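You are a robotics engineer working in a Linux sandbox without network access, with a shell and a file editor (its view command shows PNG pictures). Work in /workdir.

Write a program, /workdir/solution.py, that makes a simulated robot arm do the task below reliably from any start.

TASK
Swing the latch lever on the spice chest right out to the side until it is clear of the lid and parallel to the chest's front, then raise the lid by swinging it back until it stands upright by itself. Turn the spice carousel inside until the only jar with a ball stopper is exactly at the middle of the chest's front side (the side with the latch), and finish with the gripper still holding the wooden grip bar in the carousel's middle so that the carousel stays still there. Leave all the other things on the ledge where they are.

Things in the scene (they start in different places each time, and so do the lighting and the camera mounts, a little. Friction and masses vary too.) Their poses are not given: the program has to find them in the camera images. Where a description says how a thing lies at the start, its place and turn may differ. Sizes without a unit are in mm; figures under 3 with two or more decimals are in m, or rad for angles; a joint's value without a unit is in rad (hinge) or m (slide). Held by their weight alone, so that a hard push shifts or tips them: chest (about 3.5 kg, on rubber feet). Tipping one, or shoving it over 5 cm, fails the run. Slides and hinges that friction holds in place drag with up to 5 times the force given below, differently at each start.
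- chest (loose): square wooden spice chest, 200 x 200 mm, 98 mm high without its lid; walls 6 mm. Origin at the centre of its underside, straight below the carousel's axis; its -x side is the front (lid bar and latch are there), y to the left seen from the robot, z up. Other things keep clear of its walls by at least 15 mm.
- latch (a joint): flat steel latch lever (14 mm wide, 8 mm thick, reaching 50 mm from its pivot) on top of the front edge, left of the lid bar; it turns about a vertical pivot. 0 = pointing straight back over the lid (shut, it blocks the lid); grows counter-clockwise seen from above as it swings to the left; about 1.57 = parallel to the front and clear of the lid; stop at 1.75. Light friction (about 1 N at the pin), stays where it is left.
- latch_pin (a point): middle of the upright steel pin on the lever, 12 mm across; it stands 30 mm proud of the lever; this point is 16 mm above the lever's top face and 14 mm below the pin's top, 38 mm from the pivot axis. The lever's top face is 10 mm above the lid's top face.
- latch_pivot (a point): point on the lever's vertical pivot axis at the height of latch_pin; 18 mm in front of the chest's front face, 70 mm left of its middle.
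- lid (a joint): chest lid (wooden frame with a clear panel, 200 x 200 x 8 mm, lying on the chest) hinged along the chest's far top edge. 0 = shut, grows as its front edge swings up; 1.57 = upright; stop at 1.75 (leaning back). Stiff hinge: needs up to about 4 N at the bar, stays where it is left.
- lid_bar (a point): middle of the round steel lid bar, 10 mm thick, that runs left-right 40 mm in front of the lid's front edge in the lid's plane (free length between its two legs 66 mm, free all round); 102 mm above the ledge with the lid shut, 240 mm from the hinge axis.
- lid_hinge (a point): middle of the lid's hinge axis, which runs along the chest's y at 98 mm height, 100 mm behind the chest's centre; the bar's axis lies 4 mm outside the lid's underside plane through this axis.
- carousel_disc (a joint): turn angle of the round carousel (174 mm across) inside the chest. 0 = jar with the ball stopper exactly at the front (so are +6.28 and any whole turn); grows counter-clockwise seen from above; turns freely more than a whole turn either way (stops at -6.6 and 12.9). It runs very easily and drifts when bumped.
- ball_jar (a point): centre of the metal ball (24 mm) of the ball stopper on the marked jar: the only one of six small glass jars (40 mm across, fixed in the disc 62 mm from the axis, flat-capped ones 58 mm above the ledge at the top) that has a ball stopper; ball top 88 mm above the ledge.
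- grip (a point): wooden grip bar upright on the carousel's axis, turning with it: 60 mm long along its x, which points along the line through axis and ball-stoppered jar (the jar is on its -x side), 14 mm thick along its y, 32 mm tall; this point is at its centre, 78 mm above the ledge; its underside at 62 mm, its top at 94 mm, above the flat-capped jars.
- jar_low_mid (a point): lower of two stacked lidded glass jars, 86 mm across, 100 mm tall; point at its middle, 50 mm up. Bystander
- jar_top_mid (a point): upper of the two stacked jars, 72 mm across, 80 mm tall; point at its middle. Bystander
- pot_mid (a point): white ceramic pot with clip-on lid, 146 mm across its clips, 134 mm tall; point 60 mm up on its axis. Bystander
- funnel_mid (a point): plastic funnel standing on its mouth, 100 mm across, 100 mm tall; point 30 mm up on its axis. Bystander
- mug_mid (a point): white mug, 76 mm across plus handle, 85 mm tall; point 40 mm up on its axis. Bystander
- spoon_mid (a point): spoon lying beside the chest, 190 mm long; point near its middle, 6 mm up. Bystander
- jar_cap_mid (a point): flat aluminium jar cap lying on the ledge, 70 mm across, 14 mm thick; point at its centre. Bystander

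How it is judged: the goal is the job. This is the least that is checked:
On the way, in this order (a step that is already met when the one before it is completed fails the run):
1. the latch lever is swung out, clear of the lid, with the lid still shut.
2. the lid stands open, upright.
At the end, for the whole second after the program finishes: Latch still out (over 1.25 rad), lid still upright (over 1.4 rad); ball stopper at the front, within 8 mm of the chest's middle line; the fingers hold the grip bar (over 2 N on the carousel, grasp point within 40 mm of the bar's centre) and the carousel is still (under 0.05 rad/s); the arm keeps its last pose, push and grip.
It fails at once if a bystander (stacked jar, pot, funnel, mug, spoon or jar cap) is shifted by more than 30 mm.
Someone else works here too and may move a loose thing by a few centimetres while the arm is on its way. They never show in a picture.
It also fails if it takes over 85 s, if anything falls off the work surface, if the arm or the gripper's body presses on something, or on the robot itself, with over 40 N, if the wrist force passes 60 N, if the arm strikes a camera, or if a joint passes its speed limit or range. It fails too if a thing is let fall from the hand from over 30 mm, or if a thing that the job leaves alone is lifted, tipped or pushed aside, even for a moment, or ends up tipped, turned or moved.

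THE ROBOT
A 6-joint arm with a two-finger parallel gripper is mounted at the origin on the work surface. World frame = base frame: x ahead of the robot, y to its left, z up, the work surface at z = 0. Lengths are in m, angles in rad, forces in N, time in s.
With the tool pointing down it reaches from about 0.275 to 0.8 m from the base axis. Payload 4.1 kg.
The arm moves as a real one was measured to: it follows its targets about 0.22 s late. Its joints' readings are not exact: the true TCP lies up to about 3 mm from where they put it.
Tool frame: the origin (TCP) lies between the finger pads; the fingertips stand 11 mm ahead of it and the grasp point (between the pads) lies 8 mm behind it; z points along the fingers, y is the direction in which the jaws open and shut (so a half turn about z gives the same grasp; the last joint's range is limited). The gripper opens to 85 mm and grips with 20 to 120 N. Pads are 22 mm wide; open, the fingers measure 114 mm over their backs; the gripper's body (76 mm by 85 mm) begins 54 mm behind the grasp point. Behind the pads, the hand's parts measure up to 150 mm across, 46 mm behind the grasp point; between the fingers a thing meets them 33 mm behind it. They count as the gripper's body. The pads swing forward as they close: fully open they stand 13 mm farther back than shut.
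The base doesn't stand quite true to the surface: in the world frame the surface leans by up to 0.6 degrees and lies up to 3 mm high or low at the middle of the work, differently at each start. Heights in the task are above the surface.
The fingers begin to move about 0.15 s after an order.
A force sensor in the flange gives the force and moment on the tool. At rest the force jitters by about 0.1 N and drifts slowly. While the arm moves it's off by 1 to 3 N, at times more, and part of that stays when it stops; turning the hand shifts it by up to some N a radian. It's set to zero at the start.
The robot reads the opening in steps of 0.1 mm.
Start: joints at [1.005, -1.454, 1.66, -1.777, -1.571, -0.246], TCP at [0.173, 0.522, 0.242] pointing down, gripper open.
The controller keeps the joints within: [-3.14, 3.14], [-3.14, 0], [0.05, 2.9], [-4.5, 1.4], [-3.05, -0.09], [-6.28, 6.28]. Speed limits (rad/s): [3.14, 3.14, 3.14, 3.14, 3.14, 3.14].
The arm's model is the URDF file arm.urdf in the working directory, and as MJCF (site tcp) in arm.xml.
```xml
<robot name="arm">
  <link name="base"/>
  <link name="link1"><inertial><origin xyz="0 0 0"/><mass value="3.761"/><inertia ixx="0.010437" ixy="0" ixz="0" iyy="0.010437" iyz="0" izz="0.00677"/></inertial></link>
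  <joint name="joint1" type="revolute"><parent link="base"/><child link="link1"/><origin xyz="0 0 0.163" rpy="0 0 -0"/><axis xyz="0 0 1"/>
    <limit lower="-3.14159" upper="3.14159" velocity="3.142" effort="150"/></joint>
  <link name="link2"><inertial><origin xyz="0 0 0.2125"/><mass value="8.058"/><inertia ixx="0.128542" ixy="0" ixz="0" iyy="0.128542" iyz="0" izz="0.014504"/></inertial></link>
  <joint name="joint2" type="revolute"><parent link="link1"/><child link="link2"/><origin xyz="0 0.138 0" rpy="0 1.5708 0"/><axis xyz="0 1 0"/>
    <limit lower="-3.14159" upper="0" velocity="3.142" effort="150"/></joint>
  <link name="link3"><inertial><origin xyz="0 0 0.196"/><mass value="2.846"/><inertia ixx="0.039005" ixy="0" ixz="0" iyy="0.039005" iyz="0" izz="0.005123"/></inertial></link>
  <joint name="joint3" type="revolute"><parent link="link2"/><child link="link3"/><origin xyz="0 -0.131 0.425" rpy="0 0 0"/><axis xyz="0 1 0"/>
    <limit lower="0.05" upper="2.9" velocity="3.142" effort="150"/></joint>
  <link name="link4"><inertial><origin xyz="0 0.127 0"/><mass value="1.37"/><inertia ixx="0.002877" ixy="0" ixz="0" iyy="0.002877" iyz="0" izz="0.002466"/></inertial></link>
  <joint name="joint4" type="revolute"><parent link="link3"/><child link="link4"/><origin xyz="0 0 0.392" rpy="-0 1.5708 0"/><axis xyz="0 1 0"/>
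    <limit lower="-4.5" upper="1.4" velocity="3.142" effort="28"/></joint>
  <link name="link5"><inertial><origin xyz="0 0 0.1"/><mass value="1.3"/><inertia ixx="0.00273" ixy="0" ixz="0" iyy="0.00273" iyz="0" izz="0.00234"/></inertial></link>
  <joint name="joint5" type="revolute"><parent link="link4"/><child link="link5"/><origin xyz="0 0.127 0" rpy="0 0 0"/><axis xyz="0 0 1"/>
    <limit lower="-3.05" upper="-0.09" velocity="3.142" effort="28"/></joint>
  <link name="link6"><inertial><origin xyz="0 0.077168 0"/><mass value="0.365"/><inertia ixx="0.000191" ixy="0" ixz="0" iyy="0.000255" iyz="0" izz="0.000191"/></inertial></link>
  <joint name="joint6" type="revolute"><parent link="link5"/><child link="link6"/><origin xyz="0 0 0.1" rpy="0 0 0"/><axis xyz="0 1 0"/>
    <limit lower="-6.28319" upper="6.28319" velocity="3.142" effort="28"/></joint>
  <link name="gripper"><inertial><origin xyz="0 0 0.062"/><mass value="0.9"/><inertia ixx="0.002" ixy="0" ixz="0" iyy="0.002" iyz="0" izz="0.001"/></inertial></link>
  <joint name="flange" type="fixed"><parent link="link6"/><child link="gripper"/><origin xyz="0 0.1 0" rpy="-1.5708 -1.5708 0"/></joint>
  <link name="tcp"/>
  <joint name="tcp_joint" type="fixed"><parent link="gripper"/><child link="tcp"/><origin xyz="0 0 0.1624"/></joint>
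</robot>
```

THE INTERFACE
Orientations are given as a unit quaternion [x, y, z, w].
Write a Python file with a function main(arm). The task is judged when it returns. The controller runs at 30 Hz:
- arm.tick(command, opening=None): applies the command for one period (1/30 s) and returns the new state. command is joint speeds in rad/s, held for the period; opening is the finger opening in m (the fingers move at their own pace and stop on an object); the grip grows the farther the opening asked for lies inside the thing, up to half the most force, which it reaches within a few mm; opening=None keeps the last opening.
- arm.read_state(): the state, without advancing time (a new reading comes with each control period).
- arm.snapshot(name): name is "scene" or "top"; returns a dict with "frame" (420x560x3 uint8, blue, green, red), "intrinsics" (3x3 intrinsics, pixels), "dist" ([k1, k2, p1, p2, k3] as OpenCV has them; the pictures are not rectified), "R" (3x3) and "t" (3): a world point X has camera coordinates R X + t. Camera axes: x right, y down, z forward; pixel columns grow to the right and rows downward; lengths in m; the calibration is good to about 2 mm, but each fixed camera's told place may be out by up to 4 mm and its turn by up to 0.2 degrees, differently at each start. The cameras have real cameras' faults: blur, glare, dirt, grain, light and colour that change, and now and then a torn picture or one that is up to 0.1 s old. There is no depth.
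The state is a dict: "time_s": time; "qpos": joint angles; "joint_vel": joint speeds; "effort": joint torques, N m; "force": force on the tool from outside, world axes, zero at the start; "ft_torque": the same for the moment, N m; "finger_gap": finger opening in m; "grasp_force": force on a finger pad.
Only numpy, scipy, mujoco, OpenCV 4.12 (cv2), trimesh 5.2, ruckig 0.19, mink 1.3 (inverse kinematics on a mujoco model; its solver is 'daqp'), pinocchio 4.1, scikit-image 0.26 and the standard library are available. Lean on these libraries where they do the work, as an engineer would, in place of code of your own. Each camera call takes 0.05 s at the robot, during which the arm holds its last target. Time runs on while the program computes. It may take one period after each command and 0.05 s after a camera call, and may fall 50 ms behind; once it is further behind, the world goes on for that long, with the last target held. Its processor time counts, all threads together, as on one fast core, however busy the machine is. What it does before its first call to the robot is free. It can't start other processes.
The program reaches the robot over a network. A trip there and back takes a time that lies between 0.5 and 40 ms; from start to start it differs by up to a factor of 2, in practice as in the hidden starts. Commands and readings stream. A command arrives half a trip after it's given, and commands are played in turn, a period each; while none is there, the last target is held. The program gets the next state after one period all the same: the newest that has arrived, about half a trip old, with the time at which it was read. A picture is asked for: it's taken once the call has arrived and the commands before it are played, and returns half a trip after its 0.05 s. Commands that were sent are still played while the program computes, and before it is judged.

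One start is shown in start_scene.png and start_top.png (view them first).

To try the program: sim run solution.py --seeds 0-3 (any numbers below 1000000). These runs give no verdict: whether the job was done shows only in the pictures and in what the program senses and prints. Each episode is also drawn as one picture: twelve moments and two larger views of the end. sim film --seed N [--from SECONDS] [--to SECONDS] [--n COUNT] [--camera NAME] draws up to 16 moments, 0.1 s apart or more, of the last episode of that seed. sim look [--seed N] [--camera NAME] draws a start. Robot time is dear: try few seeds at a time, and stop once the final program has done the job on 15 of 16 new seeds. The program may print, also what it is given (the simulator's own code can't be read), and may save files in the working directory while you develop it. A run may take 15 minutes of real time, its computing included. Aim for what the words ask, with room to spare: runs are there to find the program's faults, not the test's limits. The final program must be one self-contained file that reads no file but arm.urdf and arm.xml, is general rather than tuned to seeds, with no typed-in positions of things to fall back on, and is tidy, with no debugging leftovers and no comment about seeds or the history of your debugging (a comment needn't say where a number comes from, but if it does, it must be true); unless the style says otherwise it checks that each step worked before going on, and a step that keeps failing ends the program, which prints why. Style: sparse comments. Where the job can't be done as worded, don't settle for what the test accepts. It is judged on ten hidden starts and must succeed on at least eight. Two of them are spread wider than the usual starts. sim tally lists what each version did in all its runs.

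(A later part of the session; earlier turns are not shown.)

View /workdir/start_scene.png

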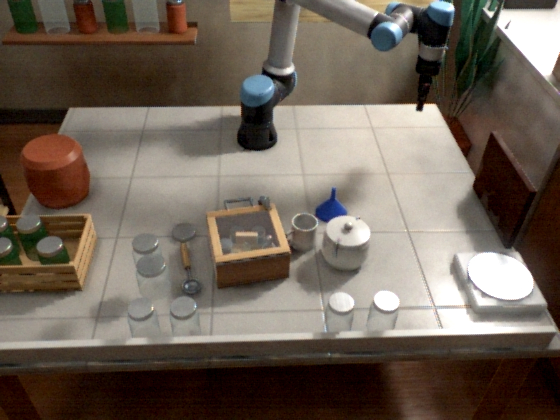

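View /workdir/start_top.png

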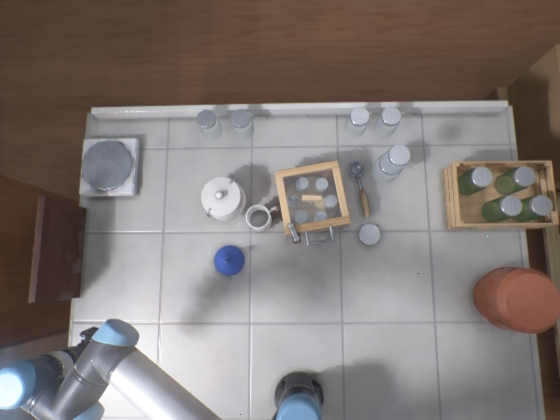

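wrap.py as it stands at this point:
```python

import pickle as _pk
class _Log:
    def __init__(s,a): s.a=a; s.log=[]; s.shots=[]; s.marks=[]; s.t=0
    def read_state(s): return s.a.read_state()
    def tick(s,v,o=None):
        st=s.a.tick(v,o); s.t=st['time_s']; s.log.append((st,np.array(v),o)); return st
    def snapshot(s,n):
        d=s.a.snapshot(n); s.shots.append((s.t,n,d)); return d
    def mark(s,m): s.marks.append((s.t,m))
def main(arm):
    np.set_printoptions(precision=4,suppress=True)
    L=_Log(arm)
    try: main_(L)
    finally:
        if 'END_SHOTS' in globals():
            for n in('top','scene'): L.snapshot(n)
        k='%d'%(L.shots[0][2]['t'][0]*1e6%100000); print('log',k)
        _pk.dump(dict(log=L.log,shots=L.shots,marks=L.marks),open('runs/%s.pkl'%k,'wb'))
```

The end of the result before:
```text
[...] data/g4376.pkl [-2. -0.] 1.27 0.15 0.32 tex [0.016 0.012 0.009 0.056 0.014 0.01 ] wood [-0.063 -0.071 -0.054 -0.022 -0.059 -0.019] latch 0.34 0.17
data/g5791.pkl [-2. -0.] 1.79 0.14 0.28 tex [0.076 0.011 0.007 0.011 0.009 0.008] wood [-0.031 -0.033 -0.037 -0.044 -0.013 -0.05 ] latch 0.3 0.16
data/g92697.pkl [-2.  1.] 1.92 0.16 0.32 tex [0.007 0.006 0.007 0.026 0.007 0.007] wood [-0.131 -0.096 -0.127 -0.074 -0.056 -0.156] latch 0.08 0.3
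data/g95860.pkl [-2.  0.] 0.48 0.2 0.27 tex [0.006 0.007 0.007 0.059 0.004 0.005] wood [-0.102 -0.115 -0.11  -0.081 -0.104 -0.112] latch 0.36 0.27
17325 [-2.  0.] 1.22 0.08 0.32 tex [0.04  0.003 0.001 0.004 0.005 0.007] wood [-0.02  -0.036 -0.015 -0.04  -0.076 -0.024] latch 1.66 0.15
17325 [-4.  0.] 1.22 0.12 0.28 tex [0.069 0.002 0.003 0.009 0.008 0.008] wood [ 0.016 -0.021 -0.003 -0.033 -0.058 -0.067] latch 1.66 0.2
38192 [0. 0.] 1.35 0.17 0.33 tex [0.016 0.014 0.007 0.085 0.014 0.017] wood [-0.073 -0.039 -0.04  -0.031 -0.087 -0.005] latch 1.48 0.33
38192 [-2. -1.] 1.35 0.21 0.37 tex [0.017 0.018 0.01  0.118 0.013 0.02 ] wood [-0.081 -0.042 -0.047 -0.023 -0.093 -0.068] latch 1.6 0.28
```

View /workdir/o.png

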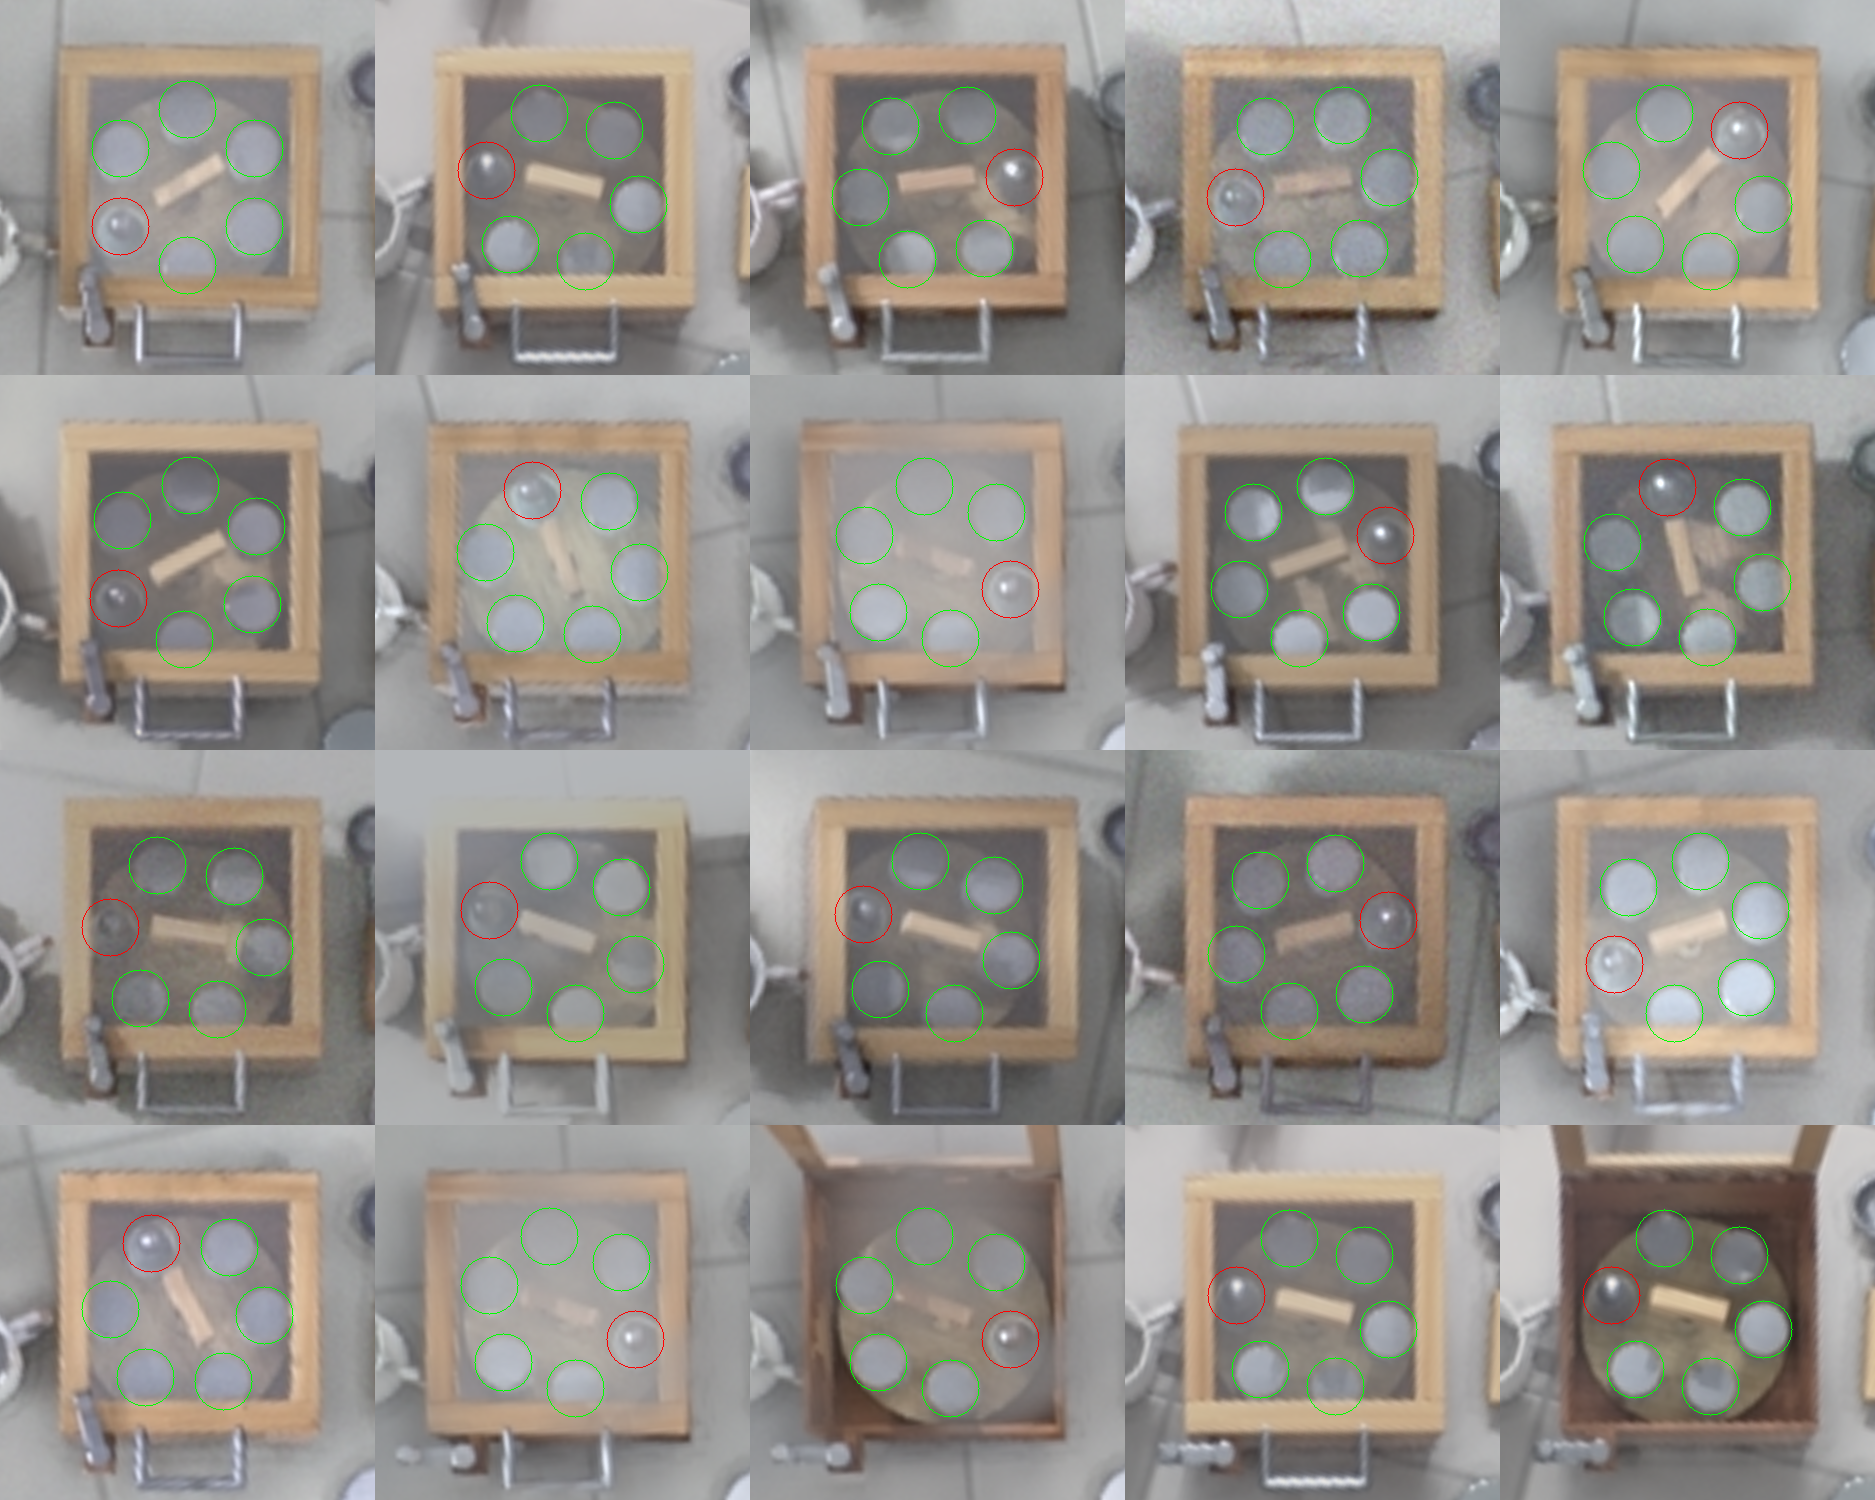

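```bash
cd /workdir; cat > solution.py <<'E'
"""Unlatch the spice chest, raise its lid and turn the ball-stoppered jar to the front.

A chest pose is (x, y, yaw). A hand pose is (x, y, z, jaw, tilt): the grasp point, the
heading of the jaws' axis, and how far the fingers lean from straight down towards it.
"""
import cv2
import mink
import mujoco
import numpy as np
from ruckig import InputParameter, Ruckig, Synchronization, Trajectory
from scipy.optimize import least_squares
from scipy.spatial.transform import Rotation

DT = 1 / 30
TRIES = 4
MAX_JOINT_SPEED = 2.4
GRASP_BEHIND_TCP = 0.008

HALF = 0.100
LID_TOP = 0.106
LID_THICKNESS = 0.008
FRAME_WIDTH = 0.022
HINGE = np.array([0.100, 0.0, 0.098])
BAR_REACH, BAR_RISE, BAR_THICKNESS = 0.240, 0.004, 0.010
PIVOT = np.array([-0.118, 0.070, 0.0])
LEVER_TOP = 0.116
PIN_REACH, PIN_THICKNESS = 0.038, 0.012
JAR_CIRCLE, JAR_RADIUS, JAR_TOP, DISC_RADIUS = 0.062, 0.020, 0.058, 0.087
GRIP_LENGTH, GRIP_THICKNESS, GRIP_TOP = 0.060, 0.014, 0.094

LID_GOAL, LID_UPRIGHT = 1.59, 1.48
LID_HAND_TILT = 0.35
HOVER_Z, PIN_GRASP_Z, GRIP_GRASP_Z = 0.180, 0.145, 0.088
TRAVEL_Z_SHUT, TRAVEL_Z_OPEN = 0.25, 0.39
SCENE_CAMERA_WEIGHT = np.array([0.15, 0.35])


class Failure(Exception):
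    pass


# Geometry

def rot_z(angle):
    c, s = np.cos(angle), np.sin(angle)
    return np.array([[c, -s, 0], [s, c, 0], [0, 0, 1.0]])


def to_world(chest, points):
    return np.asarray(points, float) @ rot_z(chest[2]).T + [chest[0], chest[1], 0]


def grid(xs, ys, zs):
    return np.stack(np.meshgrid(xs, ys, zs, indexing="ij"), -1).squeeze()


def lid_point(angle, reach, rise):
    c, s = np.cos(angle), np.sin(angle)
    return HINGE + [rise * s - reach * c, 0, reach * s + rise * c]


def jar_centres(angle):
    angles = angle + np.arange(6) * np.pi / 3
    return -JAR_CIRCLE * np.c_[np.cos(angles), np.sin(angles)]


def hand_rotation(jaw, tilt):
    down = np.array([[0, 1, 0], [1, 0, 0], [0, 0, -1.0]])
    return Rotation.from_euler("ZY", [jaw, -tilt]).as_matrix() @ down


def shifted(hand, vector):
    return hand + np.r_[vector, 0, 0]


def backed_off(hand, distance):
    return shifted(hand, -distance * hand_rotation(*hand[3:])[:, 2])


def profile(start, goal, speed, acceleration):
    request, trajectory = InputParameter(len(start)), Trajectory(len(start))
    request.current_position, request.target_position = list(start), list(goal)
    request.max_velocity, request.max_acceleration = speed, acceleration
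    request.max_jerk = [8 * a for a in acceleration]
    request.synchronization = Synchronization.Phase
    Ruckig(len(start)).calculate(request, trajectory)
    times = np.minimum(np.arange(DT, trajectory.duration + 2 * DT, DT), trajectory.duration)
    return np.array([trajectory.at_time(t)[0] for t in times])


def sweep(start, goal, speed):
    return profile([start], [goal], [speed], [2 * speed])[:, 0]


# Vision

class View:
    """The median of a few pictures, white-balanced on the ledge."""

    def __init__(self, shots):
        self.K, self.dist, self.R, self.t = (
            np.array(shots[0][key], float) for key in ("intrinsics", "dist", "R", "t"))
        self.eye = -self.R.T @ self.t
        self.bgr = np.median([shot["frame"] for shot in shots], 0).astype(np.float32)
        ledge = self.sample(self.bgr, grid(np.arange(0.25, 0.8, 0.02), np.arange(-0.4, 0.4, 0.02), 0))
        self.bgr /= np.maximum(np.median(ledge, (0, 1)), 1)
        self.grey = self.bgr.mean(2)
        self.wood = self.bgr[..., 2] - self.bgr[..., 0]

    def sample(self, image, points):
        pixels, _ = cv2.projectPoints(points.reshape(-1, 3), cv2.Rodrigues(self.R)[0], self.t, self.K, self.dist)
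        pixels = pixels.reshape(*points.shape[:2], 2).astype(np.float32)
        return cv2.remap(image, pixels, None, cv2.INTER_CUBIC, borderMode=cv2.BORDER_REPLICATE)


def soft_mask(inside_by, blur=0.004):
    return np.clip(inside_by / blur + 0.5, 0, 1).astype(np.float32)


def contrast_kernel(bright, dark):
    return bright / bright.sum() - dark / dark.sum()


def peak(scores):
    return np.unravel_index(scores.argmax(), scores.shape)


def search_lid_frame(views):
    """Rough pose of the shut chest, taking the side that faces the robot as its front."""
    cell, margin = 0.004, 40
    xs, ys = np.arange(0.2, 0.98, cell), np.arange(-0.5, 0.5, cell)
    maps = [np.clip(v.sample(v.wood, grid(xs, ys, LID_TOP)), 0, 0.5) for v in views]
    span = np.arange(-margin, margin + 1) * cell
    candidates = []
    for yaw in np.arange(-0.76, 0.77, 0.04):
        outward = np.abs(grid(span, span, 0) @ rot_z(yaw)).max(-1)
        frame = soft_mask(FRAME_WIDTH / 2 - abs(outward - HALF + FRAME_WIDTH / 2))
        scores = np.mean([cv2.matchTemplate(m, frame, cv2.TM_CCOEFF_NORMED) for m in maps], 0)
        i, j = peak(scores)
        candidates.append((scores[i, j], xs[i + margin], ys[j + margin], yaw))
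    score, *chest = max(candidates)
    if score < 0.4:
        raise Failure("the chest is not to be seen")
    return np.array(chest)


def fit_lid_frame(view, chest):
    """Refine the pose on those edges of the lid's frame whose side faces the camera can't see."""
    along = np.arange(-0.06, 0.061, 0.004)
    for reach in (0.015, 0.010, 0.010):
        eye = (view.eye - to_world(chest, [0, 0, 0])) @ rot_z(chest[2])
        across = np.arange(-reach, reach + 1e-6, 0.0005)
        rows, offsets = [], []
        for side in np.arange(4) * np.pi / 2:
            normal = rot_z(side)[:, 0]
            for distance, facing in ((HALF, 1), (HALF - FRAME_WIDTH, -1)):
                if facing * (eye @ normal - distance) > 0.03:
                    continue
                points = grid(distance + across, along, LID_TOP) @ rot_z(side).T
                strip = cv2.GaussianBlur(view.sample(view.wood, to_world(chest, points)), (0, 0), 1, sigmaY=2)
                slope = -facing * np.gradient(strip, axis=0)
                weight = np.clip(slope - 0.5 * slope.max(0), 0, None) + 1e-9
                offsets.append(across @ weight / weight.sum(0))
                rows.append(np.c_[np.tile(normal[:2], (len(along), 1)), -along])
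        a, b = np.vstack(rows), np.concatenate(offsets)
        dx, dy, dyaw = least_squares(lambda x: a @ x - b, np.zeros(3), loss="soft_l1", f_scale=0.001).x
        chest = np.r_[to_world(chest, [dx, dy, 0])[:2], chest[2] + dyaw]
    return chest


def find_latch(view, chest):
    """The lever's angle: a strip with an edge on either side, less wooden than what it covers."""
    angles = np.arange(0, 1.76, 0.02)
    strip = grid(np.arange(0.016, 0.046, 0.002), [-0.0105, -0.004, 0.004, 0.0105], LEVER_TOP)
    scores = []
    for angle in angles:
        colours = view.sample(view.bgr, to_world(chest, strip @ rot_z(angle).T + PIVOT)).mean(0)
        steps = colours[[0, 3]] - colours[[1, 2]]
        scores.append(np.sqrt(np.linalg.norm(steps, axis=1).prod()) + (steps[:, 2] - steps[:, 0]).sum())
    return angles[np.argmax(scores)]


def find_carousel(view, chest):
    """The carousel's axis in the world and the grip bar's heading there, up to a half turn."""
    cell, margin, size = 0.002, 30, 43
    span = np.arange(-size - margin, size + margin + 1) * cell
    jar_map, grip_map = (view.sample(view.wood, grid(chest[0] + span, chest[1] + span, z))
                         for z in (JAR_TOP, GRIP_TOP))
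    points = grid(span[margin:-margin], span[margin:-margin], 0)
    disc = soft_mask(DISC_RADIUS - 0.003 - np.linalg.norm(points, axis=-1))
    candidates = []
    for heading in np.arange(0, np.pi, np.pi / 72):
        in_jar = JAR_RADIUS - np.linalg.norm(points[..., None, :2] - jar_centres(heading), axis=-1).min(-1)
        in_grip = ([GRIP_LENGTH / 2, GRIP_THICKNESS / 2] - np.abs(points @ rot_z(heading))[..., :2]).min(-1)
        jars, grip = soft_mask(in_jar), soft_mask(in_grip)
        jar_kernel = contrast_kernel(disc * (soft_mask(in_jar + 0.006) - jars), jars)
        grip_kernel = contrast_kernel(grip, soft_mask(in_grip + 0.006) - grip)
        scores = (cv2.matchTemplate(jar_map, jar_kernel, cv2.TM_CCORR)
                  + cv2.matchTemplate(grip_map, grip_kernel, cv2.TM_CCORR))
        i, j = peak(scores)
        candidates.append((scores[i, j], span[i + size], span[j + size], heading))
    score, dx, dy, heading = max(candidates)
    if score < 0.04:
        raise Failure("the carousel is not to be seen")
    return chest[:2] + [dx, dy], heading


def find_ball(view, axis, heading):
    """The grip bar's heading away from the ball, which shows detail where a flat cap is plain."""
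    detail = cv2.GaussianBlur(view.grey, (0, 0), 0.7) - cv2.GaussianBlur(view.grey, (0, 0), 1.4)
    span = np.arange(-0.012, 0.0121, 0.001)
    middle = np.hypot(*np.meshgrid(span, span)) < 0.012
    ends = []
    for x, y in axis + jar_centres(heading)[[0, 3]]:
        points = grid(x + span, y + span, JAR_TOP + 0.008)
        ends.append(np.sqrt(np.mean(view.sample(detail, points)[middle] ** 2))
                    / view.sample(view.grey, points)[middle].mean())
    if max(ends) < 1.3 * min(ends):
        raise Failure("can't tell which jar has the ball stopper")
    return heading + np.pi * np.argmax(ends)


def fit_raised_lid(view, chest):
    """The chest's yaw and the lid's angle, from the lid's upper edge against the ledge."""
    yaws, angles = chest[2] + np.arange(-0.3, 0.301, 0.01), np.arange(1.35, 1.8, 0.01)
    edges = np.array([lid_point(a, 2 * HALF, LID_THICKNESS) for a in angles])
    edges = edges[:, None] + grid(0, np.arange(-0.09, 0.091, 0.006), 0)
    scores = []
    for yaw in yaws:
        inner, outer = (view.sample(view.wood, to_world([*chest[:2], yaw], edges + [dx, 0, 0]))
                        for dx in (-0.003, 0.003))
        scores.append((inner - outer).mean(1))
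    i, j = peak(np.array(scores))
    if scores[i][j] < 0.03:
        raise Failure("the raised lid is not to be seen")
    return yaws[i], angles[j]


def back_wall_shift(before, after, chest):
    """How far the back wall, which the arm never hides from the scene camera, has moved."""
    cell, margin = 0.002, 30
    wall = to_world(chest, grid(HALF, np.arange(-0.19, 0.19, cell), np.arange(-0.09, 0.15, cell)))
    old, new = (v.sample(v.wood / np.maximum(v.grey, 0.3), wall) for v in (before, after))
    scores = cv2.matchTemplate(new, old[margin:-margin, margin:-margin], cv2.TM_CCOEFF_NORMED)
    return cell * np.linalg.norm(np.array(peak(scores)) - margin)


# Motion

class Robot:
    def __init__(self, arm):
        model = mujoco.MjModel.from_xml_path("arm.xml")
        self.ik = mink.Configuration(model)
        self.task = mink.FrameTask("tcp", "site", position_cost=1.0, orientation_cost=0.3)
        self.limits = [mink.ConfigurationLimit(model)]
        self.arm = arm
        self.state = arm.read_state()
        self.q = np.array(self.state["qpos"])
        self.ik.update(self.q)
        tcp = self.ik.get_transform_frame_to_world("tcp", "site").as_matrix()
        self.hand = np.r_[tcp[:3, 3] - GRASP_BEHIND_TCP * tcp[:3, 2], np.arctan2(tcp[1, 1], tcp[0, 1]), 0]
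        self.opening = self.state["finger_gap"]
        self.bias = np.zeros(3)

    @property
    def force(self):
        return self.state["force"] - self.bias

    def look(self, camera):
        return View([self.arm.snapshot(camera) for _ in range(3)])

    def solve(self, hand):
        rotation = hand_rotation(*hand[3:])
        self.task.set_target(mink.SE3.from_rotation_and_translation(
            mink.SO3.from_matrix(rotation), hand[:3] + GRASP_BEHIND_TCP * rotation[:, 2]))
        self.ik.update(self.q)
        for _ in range(2):
            velocity = mink.solve_ik(self.ik, [self.task], DT, "daqp", damping=1e-5, limits=self.limits)
            self.ik.integrate_inplace(velocity, DT)
        if np.linalg.norm(self.task.compute_error(self.ik)[:3]) > 0.005:
            raise Failure("the pose is out of reach")
        return self.ik.q

    def step(self, hand=None):
        velocity = np.zeros(6)
        if hand is not None:
            velocity = (self.solve(hand) - self.q) / DT
            velocity /= max(1, abs(velocity).max() / MAX_JOINT_SPEED)
            self.hand = hand
        self.q = self.q + velocity * DT
        self.state = self.arm.tick(velocity, self.opening)

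    def wait(self, seconds):
        for _ in range(round(seconds / DT)):
            self.step()

    def tare(self):
        self.wait(0.25)
        readings = []
        for _ in range(4):
            self.step()
            readings.append(self.state["force"])
        self.bias = np.mean(readings, 0)

    def move(self, goal, speed=0.45, limit=25.0, settle=0):
        path = profile(self.hand, goal, [speed] * 3 + [1.6, 1.0], [1.0] * 3 + [4.0, 3.0])
        path = np.vstack([path] + [path[-1]] * round(settle / DT))
        for i, hand in enumerate(path):
            self.step(hand)
            if np.linalg.norm(self.force) > limit:
                # The arm runs late, so the target has to be pulled back behind it.
                for earlier in path[max(i - 15, 0):i][::-3]:
                    self.step(earlier)
                raise Failure("the hand ran into something")

    def lower_onto(self, goal, distance):
        self.move(backed_off(goal, distance), speed=0.15)
        self.tare()
        self.move(goal, speed=0.025, limit=7.0, settle=0.2)

    def centre_on(self, thickness):
        """Close until a pad touches, then centre the jaws. Returns the shift of the hand."""
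        axis = hand_rotation(*self.hand[3:])[:, 1]
        self.tare()
        while abs(self.force @ axis) < 3 and self.state["grasp_force"] < 4:
            if self.state["finger_gap"] < thickness - 0.003 or self.opening <= 0:
                raise Failure("nothing is between the fingers")
            self.opening = max(self.opening - 0.013 * DT, 0)
            self.step()
        gap = self.state["finger_gap"]
        shift = np.sign(self.force @ axis) * max(gap - thickness, 0) / 2 * axis
        self.opening = gap + 0.002
        self.move(shifted(self.hand, shift), speed=0.04, limit=40.0, settle=0.2)
        return shift

    def holds(self, thickness):
        return self.state["grasp_force"] > 4 and abs(self.state["finger_gap"] - thickness) < 0.003

    def grip(self, thickness, squeeze=0.002):
        while self.opening > thickness - squeeze:
            self.opening = max(self.opening - 0.02 * DT, thickness - squeeze)
            self.step()
        self.wait(0.4)
        if not self.holds(thickness):
            raise Failure("the fingers closed on nothing")

    def release(self):
        self.opening = min(self.state["finger_gap"] + 0.02, 0.085)
        self.wait(0.45)

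    def give_way(self, thickness, directions):
        """While holding a thing: this period's yield to the force within the given directions."""
        if not self.holds(thickness):
            raise Failure("the grip slipped")
        if np.linalg.norm(self.force) > 30:
            raise Failure("it takes too much force")
        force = directions.T @ directions @ self.force
        return 4e-4 * DT * force * (1 - 2.0 / max(np.linalg.norm(force), 2.0))


# The job

class Job:
    def __init__(self, arm):
        self.robot = Robot(arm)
        self.aside = self.robot.hand.copy()
        self.seen = None        # the chest's pose as the top camera has it
        self.correction = None  # from there to where the hand finds it
        self.top = self.scene = None
        self.lid = 0.0

    @property
    def chest(self):
        return self.seen + np.r_[self.correction, 0]

    @property
    def travel_z(self):
        return TRAVEL_Z_OPEN if self.lid > 0.1 else TRAVEL_Z_SHUT

    def hand_at(self, point, jaw=0.0, tilt=0.0):
        return np.r_[to_world(self.chest, point), self.chest[2] + jaw, tilt]

    def survey(self):
        top, scene = self.robot.look("top"), self.robot.look("scene")
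        if self.lid < 0.1:
            rough = search_lid_frame([top, scene])
            self.seen = fit_lid_frame(top, rough)
            if self.correction is None:
                self.correction = SCENE_CAMERA_WEIGHT * (fit_lid_frame(scene, rough) - self.seen)[:2]
        elif self.lid > 1.35:
            axis, self.grip_heading = find_carousel(top, self.seen)
            if np.linalg.norm(axis - self.seen[:2]) > 0.005:
                self.seen[:2] = axis
            self.seen[2], self.lid = fit_raised_lid(top, self.seen)
        self.top, self.scene = top, scene

    def check_unmoved(self):
        if back_wall_shift(self.scene, self.robot.look("scene"), self.seen) > 0.005:
            raise Failure("the chest has been moved")

    def hover(self, goal, z):
        robot = self.robot
        above = backed_off(goal, (z - goal[2]) / np.cos(goal[4]))
        if np.linalg.norm(above[:2] - robot.hand[:2]) > 0.2:
            robot.move(np.r_[above[:2], max(z, self.travel_z), above[3:]])
        robot.move(above, settle=0.25)
        self.check_unmoved()

    def withdraw(self):
        """Let go and get out of the cameras' way."""
        robot = self.robot
        self.top = self.scene = None
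        if np.linalg.norm(robot.hand[:2] - self.aside[:2]) < 0.01:
            robot.wait(0.5)
            return
        robot.release()
        robot.move(backed_off(robot.hand, 0.05), speed=0.15, limit=45.0)
        z = max(robot.hand[2], self.travel_z)
        robot.move(np.r_[robot.hand[:2], z, robot.hand[3:]])
        robot.move(np.r_[self.aside[:2], z, self.aside[3:]], settle=0.3)

    def locate_chest(self):
        """Touch the lid bar to take out the cameras' error in the chest's front-back direction."""
        robot = self.robot
        bar = lid_point(0, BAR_REACH, BAR_RISE)
        goal = self.hand_at(bar + [-0.003, 0, 0.006])
        robot.opening = 0.036
        self.hover(goal, HOVER_Z)
        robot.lower_onto(goal, 0.028)
        robot.centre_on(BAR_THICKNESS)
        self.check_unmoved()
        self.correction = self.correction + (robot.hand - self.hand_at(bar))[:2]
        robot.release()
        robot.move(np.r_[robot.hand[:2], HOVER_Z, robot.hand[3:]], speed=0.2)
        print(f"chest at {self.chest.round(3)}, {(1000 * self.correction).round(1)} mm from the top view")

    def swing_latch(self):
        robot = self.robot

        def at_pin(angle):
            return self.hand_at(PIVOT + rot_z(angle) @ [PIN_REACH, 0, PIN_GRASP_Z], angle - np.pi / 2)

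        start = find_latch(self.top, self.seen)
        robot.opening = 0.045
        self.hover(at_pin(start), HOVER_Z)
        robot.lower_onto(at_pin(start), 0.028)
        # The pin is caged, not gripped, so that it can slide along the pads.
        robot.opening = PIN_THICKNESS + 0.003
        robot.wait(0.4)
        for angle in sweep(start, np.pi / 2, 0.7):
            robot.step(at_pin(angle))
            if np.linalg.norm(robot.force) > 25:
                raise Failure("the latch is stuck")
        # A pinch sets the lever parallel to the front and proves that the pin came along.
        robot.wait(0.2)
        robot.grip(PIN_THICKNESS, squeeze=0.001)
        robot.release()
        robot.move(np.r_[robot.hand[:2], HOVER_Z + 0.01, robot.hand[3:]], speed=0.2)
        print(f"latch swung out from {start:.2f} rad")

    def raise_lid(self):
        robot = self.robot
        start = self.lid

        def at_bar(angle):
            hand = self.hand_at(lid_point(angle, BAR_REACH, BAR_RISE), tilt=LID_HAND_TILT)
            # The round bar rolls towards the fingertips as the lid turns.
            return backed_off(hand, (angle - start) * BAR_THICKNESS / 2 - 0.002)

        robot.opening = 0.028
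        self.hover(at_bar(start), max(HOVER_Z + 0.01, at_bar(start)[2] + 0.05))
        robot.lower_onto(at_bar(start), 0.035)
        offset = robot.centre_on(BAR_THICKNESS)
        robot.grip(BAR_THICKNESS)
        for angle in sweep(start, LID_GOAL, 0.28):
            c, s = np.cos(angle), np.sin(angle)
            off_the_arc = np.array([[-c, 0, s], [0, 1, 0]]) @ rot_z(self.chest[2]).T
            offset = offset + robot.give_way(BAR_THICKNESS, off_the_arc)
            robot.step(shifted(at_bar(angle), offset))
            self.lid = angle
        robot.wait(0.3)
        self.withdraw()
        self.survey()
        if self.lid < LID_UPRIGHT:
            raise Failure(f"the lid stands at only {self.lid:.2f} rad")
        print(f"lid stands at {self.lid:.2f} rad, latch at {find_latch(self.top, self.seen):.2f} rad")

    def turn_carousel(self):
        robot = self.robot
        heading = find_ball(self.top, self.seen[:2], self.grip_heading)
        start = (heading - self.seen[2] + np.pi) % (2 * np.pi) - np.pi
        final_jaw = -np.copysign(np.pi / 2, start)

        def at_grip(angle):
            return self.hand_at([0, 0, GRIP_GRASP_Z], final_jaw + angle)

        robot.opening = 0.036
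        self.hover(at_grip(start), HOVER_Z)
        robot.lower_onto(at_grip(start), 0.034)
        offset = robot.centre_on(GRIP_THICKNESS)
        robot.grip(GRIP_THICKNESS)
        for angle in sweep(start, 0, 0.55):
            offset = offset + robot.give_way(GRIP_THICKNESS, np.eye(3)[:2])
            robot.step(shifted(at_grip(angle), offset))
        robot.wait(1.0)
        # Pads that lie flat on the bar hold it square to the jaws.
        if not robot.holds(GRIP_THICKNESS) or robot.state["finger_gap"] > GRIP_THICKNESS + 0.0005:
            raise Failure("the grip bar isn't held square")
        self.check_unmoved()
        print(f"carousel turned from {start:.2f} rad, held with {robot.state['grasp_force']:.0f} N")


def main(arm):
    job = Job(arm)
    for step in (job.locate_chest, job.swing_latch, job.raise_lid, job.turn_carousel):
        for attempt in range(TRIES):
            try:
                if attempt:
                    job.withdraw()
                if job.top is None:
                    job.survey()
                step()
                break
            except Failure as failure:
                print(f"{step.__name__}: {failure}")
        else:
            print(f"giving up: {step.__name__} failed {TRIES} times")
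            return
    print("done")
E
cat > t3.py <<'E'
from solution import *
import pickle,glob,time
np.set_printoptions(precision=4,suppress=True)
for g in sorted(glob.glob('data/g*.pkl')):
    d=pickle.load(open(g,'rb')); t=time.process_time(); vs=[View(d[n][:3]) for n in('top','scene')]
    p=fit_lid_frame(vs[0],search_lid_frame(vs)); t1=time.process_time()-t;t=time.process_time()
    ax,h=find_carousel(vs[0],p);t2=time.process_time()-t
    print(g,p,find_latch(vs[0],p).round(2),ax-p[:2],(find_ball(vs[0],ax,h)-p[2]).round(2),round(t1,2),round(t2,2))
for k in('17325','38192'):
    S=pickle.load(open(f'runs/{k}.pkl','rb'))['shots']
    vs=[View([s[2] for s in S[i:i+3]]) for i in range(0,len(S),3)]
    p=fit_lid_frame(vs[0],search_lid_frame(vs[:2])); t=time.process_time()
    print(p,fit_raised_lid(vs[6],p),[back_wall_shift(vs[1],vs[j],p) for j in(3,5,7)],[find_latch(vs[j],p) for j in(4,6)],time.process_time()-t)
class A:
    def read_state(s): return dict(qpos=[1.005,-1.454,1.66,-1.777,-1.571,-.246],finger_gap=.085,force=np.zeros(3))
    def tick(s,v,o): s.m=max(getattr(s,'m',0),abs(v).max()); return s.read_state()
for x in(.48,.62,.66,.68,.7):
  for y,yaw in((.2,.5),(.2,-.5),(-.2,.5),(-.2,-.5),(0,0)):
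    a=A();j=Job(a);j.seen=np.array([x,y,yaw]);j.correction=np.zeros(2);r=j.robot
    try:
        r.move(backed_off(j.hand_at(lid_point(0,.24,.004),0,.35),.1));e=r.q[2]
        h=j.hand_at(lid_point(1.59,.24,.004),0,.35);r.move(h,.07);r.move(backed_off(h,.06),.15);print(x,y,yaw,'ok',e.round(2),r.q[2].round(2),a.m.round(2),end=' ')
        r.move(j.hand_at([0,0,.39]),.2);print(r.q[2].round(2))
    except Failure as f: print(x,y,yaw,f)
E
OMP_NUM_THREADS=1 python3 t3.py
```

```text
data/g0.pkl [0.6127 0.0066 0.0494] 0.24 [0. 0.] 5.27 0.22 0.35
data/g1.pkl [0.6065 0.0669 0.265 ] 0.16 [0. 0.] 4.49 0.22 0.37
data/g12339.pkl [ 0.6005  0.0991 -0.198 ] 0.24 [0.    0.002] 1.68 0.22 0.34
data/g2.pkl [ 0.5853 -0.0299 -0.2467] 0.24 [0. 0.] 4.83 0.17 0.35
data/g23515.pkl [0.5645 0.0452 0.2083] 0.3 [0. 0.] 2.41 0.16 0.34
data/g24520.pkl [ 0.5954 -0.0645 -0.2053] 0.18 [0. 0.] 5.18 0.15 0.38
data/g26656.pkl [ 0.5996  0.0446 -0.2564] 0.28 [0. 0.] 3.57 0.21 0.29
data/g3.pkl [ 0.5724  0.132  -0.0901] 0.16 [-0.002  0.   ] 1.22 0.14 0.3
data/g30982.pkl [ 0.5549  0.076  -0.2794] 0.02 [0. 0.] 1.89 0.13 0.3
data/g31766.pkl [ 0.6112  0.1312 -0.1494] 0.24 [0. 0.] 3.38 0.14 0.27
data/g35565.pkl [0.624  0.0168 0.1632] 0.18 [0.    0.002] 4.59 0.16 0.29
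data/g40852.pkl [ 0.5516  0.1405 -0.1313] 0.26 [-0.002 -0.002] 4.36 0.14 0.32
data/g4376.pkl [ 0.5805 -0.1417  0.2178] 0.34 [-0.002  0.   ] 4.41 0.16 0.33
data/g5791.pkl [ 0.6211 -0.0241  0.1561] 0.28 [-0.002  0.   ] 1.81 0.15 0.28
data/g92697.pkl [ 0.5929 -0.0125 -0.2721] 0.08 [-0.002  0.   ] 5.03 0.13 0.29
data/g95860.pkl [ 0.5901 -0.0595 -0.2158] 0.32 [-0.002  0.   ] 3.62 0.18 0.35
[ 0.5724  0.132  -0.0897] (np.float64(-0.09967052438332365), np.float64(1.5700000000000003)) [np.float64(0.0), np.float64(0.0), np.float64(0.0)] [np.float64(1.04), np.float64(1.6600000000000001)] 0.1150383909999988
[0.6065 0.0669 0.265 ] (np.float64(0.2650070694266879), np.float64(1.5700000000000003)) [np.float64(0.0), np.float64(0.0), np.float64(0.0)] [np.float64(1.48), np.float64(1.6)] 0.10056953900000032
0.48 0.2 0.5 ok 2.45 1.5 2.4 1.39
0.48 0.2 -0.5 ok 2.16 1.49 0.91 1.39
0.48 -0.2 0.5 ok 2.12 1.46 2.4 1.39
0.48 -0.2 -0.5 ok 2.47 1.5 1.94 1.39
0.48 0 0 ok 2.51 1.6 2.4 1.49
0.62 0.2 0.5 ok 2.2 1.09 2.4 0.98
0.62 0.2 -0.5 ok 1.93 1.09 0.91 0.98
0.62 -0.2 0.5 ok 1.91 1.07 2.17 0.98
0.62 -0.2 -0.5 ok 2.21 1.1 1.38 0.98
0.62 0 0 ok 2.29 1.21 1.74 1.09
0.66 0.2 0.5 ok 2.12 0.94 2.34 0.81
0.66 0.2 -0.5 ok 1.85 0.93 0.86 0.81
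0.66 -0.2 0.5 ok 1.83 0.91 2.06 0.81
0.66 -0.2 -0.5 ok 2.12 0.94 1.31 0.81
0.66 0 0 ok 2.21 1.06 1.66 0.94
0.68 0.2 0.5 ok 2.07 0.85 2.32 0.71
0.68 0.2 -0.5 ok 1.8 0.84 0.84 0.71
0.68 -0.2 0.5 ok 1.79 0.82 2.02 0.71
0.68 -0.2 -0.5 ok 2.07 0.85 1.28 0.71
0.68 0 0 ok 2.16 0.98 1.63 0.86
0.7 0.2 0.5 ok 2.02 0.75 2.31 0.59
0.7 0.2 -0.5 ok 1.76 0.74 0.82 0.59
0.7 -0.2 0.5 ok 1.74 0.72 1.98 0.59
0.7 -0.2 -0.5 ok 2.02 0.75 1.26 0.59
0.7 0 0 ok 2.12 0.89 1.61 0.76
```

```bash
cd /workdir; python3 - <<'E'
s=open('solution.py').read()
s=s.replace("(steps[:, 2] - steps[:, 0]).sum())","(steps[:, 2] - steps[:, 0]).min())")
s=s.replace("speed=0.45, limit","speed=0.4, limit").replace("[1.6, 1.0], [1.0]","[1.3, 1.0], [1.0]")
open('solution.py','w').write(s)
E
OMP_NUM_THREADS=1 python3 t3.py | head -18 | cut -c1-60,150-
cat > wrap.py <<'E'

import pickle as _pk
class _Log:
    def __init__(s,a): s.a=a; s.log=[]; s.shots=[]; s.marks=[]; s.t=0
    def read_state(s): return s.a.read_state()
    def tick(s,v,o=None):
        st=s.a.tick(v,o); s.t=st['time_s']; s.log.append((st,np.array(v),o)); return st
    def snapshot(s,n):
        d=s.a.snapshot(n); s.shots.append((s.t,n,d)); return d
_main=main; _J=[]; _init=Job.__init__
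def _i(s,arm): _init(s,arm); _J.append(s)
Job.__init__=_i
def _mk(n):
    f=getattr(Robot,n)
    def g(s,*a,**k):
        s.arm.marks.append((s.arm.t,n[:4])); r=f(s,*a,**k)
        if n=='centre_on': print('  shift',(r*1e3).round(1))
        return r
    setattr(Robot,n,g)
for _n in('lower_onto','centre_on','grip','release'): _mk(_n)
def main(arm):
    L=_Log(arm)
    try:
        _main(L); j=_J[0]; print('T',L.t,'gap',j.robot.state['finger_gap'])
        j.withdraw(); j.survey()
        h=find_ball(j.top,j.seen[:2],j.grip_heading)
        print('END carousel %.3f lid %.2f latch %.2f'%((h-j.seen[2]+np.pi)%(2*np.pi)-np.pi,j.lid,find_latch(j.top,j.seen)),j.chest.round(3))
    finally:
        k='%d'%(L.shots[0][2]['t'][0]*1e6%100000); print('log',k)
        _pk.dump(dict(log=L.log,shots=L.shots,marks=L.marks),open('runs/%s.pkl'%k,'wb'))
E
cat solution.py wrap.py > dev.py; sim run dev.py --seeds 2-5
```

```text
data/g0.pkl [0.6127 0.0066 0.0494] 0.24 [0. 0.] 5.27 0.15 0.
data/g1.pkl [0.6065 0.0669 0.265 ] 0.16 [0. 0.] 4.49 0.15 0.
data/g12339.pkl [ 0.6005  0.0991 -0.198 ] 0.24 [0.    0.002]
data/g2.pkl [ 0.5853 -0.0299 -0.2467] 0.26 [0. 0.] 4.83 0.13
data/g23515.pkl [0.5645 0.0452 0.2083] 0.3 [0. 0.] 2.41 0.14
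data/g24520.pkl [ 0.5954 -0.0645 -0.2053] 0.18 [0. 0.] 5.18 
data/g26656.pkl [ 0.5996  0.0446 -0.2564] 0.3 [0. 0.] 3.57 0
data/g3.pkl [ 0.5724  0.132  -0.0901] 0.16 [-0.002  0.   ] 1
data/g30982.pkl [ 0.5549  0.076  -0.2794] 0.02 [0. 0.] 1.89 
data/g31766.pkl [ 0.6112  0.1312 -0.1494] 0.24 [0. 0.] 3.38 
data/g35565.pkl [0.624  0.0168 0.1632] 0.2 [0.    0.002] 4.5
data/g40852.pkl [ 0.5516  0.1405 -0.1313] 0.26 [-0.002 -0.00
data/g4376.pkl [ 0.5805 -0.1417  0.2178] 0.34 [-0.002  0.   
data/g5791.pkl [ 0.6211 -0.0241  0.1561] 0.3 [-0.002  0.   ]
data/g92697.pkl [ 0.5929 -0.0125 -0.2721] 0.08 [-0.002  0.  
data/g95860.pkl [ 0.5901 -0.0595 -0.2158] 0.34 [-0.002  0.  
[ 0.5724  0.132  -0.0897] (np.float64(-0.09967052438332365),float64(1.6600000000000001), np.float64(1.6600000000000001)] 0.08269521299999916
[0.6065 0.0669 0.265 ] (np.float64(0.2650070694266879), np.f64(1.48), np.float64(1.6)] 0.08422376800000109
seed 2: ran (57.82 s, 0.66 s of it while the program computed)
  peaks (forces smoothed over 0.04 s; joint_speed as a share of its limit): {'wrist_N': 15.91, 'joint_speed': 0.73}
  printed:
      shift [-2.6  0.7 -0. ]
    chest at [ 0.58  -0.027 -0.249], [-5.9  2.7] mm from the top view
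    latch swung out from 0.26 rad
      shift [-0.  0. -0.]
    lid stands at 1.58 rad, latch at 1.62 rad
      shift [-2.6  0.2  0. ]
    carousel turned from -1.41 rad, held with 52 N
    done
    T 50.85 gap 0.013125000000000001
    END carousel -0.002 lid 1.58 latch 1.68 [ 0.58  -0.027 -0.259]
    log 4712
seed 3: ran (57.44 s, 0.66 s of it while the program computed)
  peaks (forces smoothed over 0.04 s; joint_speed as a share of its limit): {'wrist_N': 11.03, 'joint_speed': 0.72}
  printed:
      shift [-0. -0. -0.]
    chest at [0.61  0.007 0.049], [-2.5 -0. ] mm from the top view
    latch swung out from 0.24 rad
      shift [-0.4 -0.  -0.1]
    lid stands at 1.58 rad, latch at 1.24 rad
      shift [ 0.4  0.2 -0. ]
    carousel turned from -1.04 rad, held with 51 N
    done
    T 50.475 gap 0.013125000000000001
    END carousel 0.004 lid 1.58 latch 1.22 [0.61  0.007 0.039]
    log 29594
seed 4: stopped at 85.00 s: out of time (85.0 s, 1.03 s of it while the program computed)
  peaks (forces smoothed over 0.04 s; joint_speed as a share of its limit): {'wrist_N': 14.95, 'joint_speed': 0.75}
  printed:
      shift [ 4.3 -1.1  0. ]
    chest at [ 0.6    0.045 -0.257], [0.4 0. ] mm from the top view
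    latch swung out from 0.30 rad
      shift [ 1.7 -0.4  0.6]
    lid stands at 1.59 rad, latch at 1.56 rad
      shift [ 0.3 -2.6  0. ]
    turn_carousel: the grip bar isn't held square
      shift [-0.7 -2.5 -0. ]
    turn_carousel: the grip bar isn't held square
      shift [-0.7 -2.5 -0. ]
    turn_carousel: the grip bar isn't held square
    log 26656
seed 5: ran (58.0 s, 0.55 s of it while the program computed)
  peaks (forces smoothed over 0.04 s; joint_speed as a share of its limit): {'wrist_N': 12.35, 'joint_speed': 0.71}
  printed:
      shift [ 1.8 -0.4  0. ]
    chest at [ 0.594 -0.065 -0.205], [-0.9 -0.9] mm from the top view
    latch swung out from 0.18 rad
      shift [ 0. -0.  0.]
    lid stands at 1.58 rad, latch at 1.58 rad
      shift [0.2 0.1 0. ]
    carousel turned from -1.10 rad, held with 51 N
    done
    T 50.9833 gap 0.013125000000000001
    END carousel -0.013 lid 1.58 latch 1.58 [ 0.594 -0.065 -0.205]
    log 24520
seed 2 drawn, picture: /workdir/pics/film_22_2.png
seed 3 drawn, picture: /workdir/pics/film_22_3.png
seed 4 drawn, picture: /workdir/pics/film_22_4.png
seed 5 drawn, picture: /workdir/pics/film_22_5.png
4 run
```

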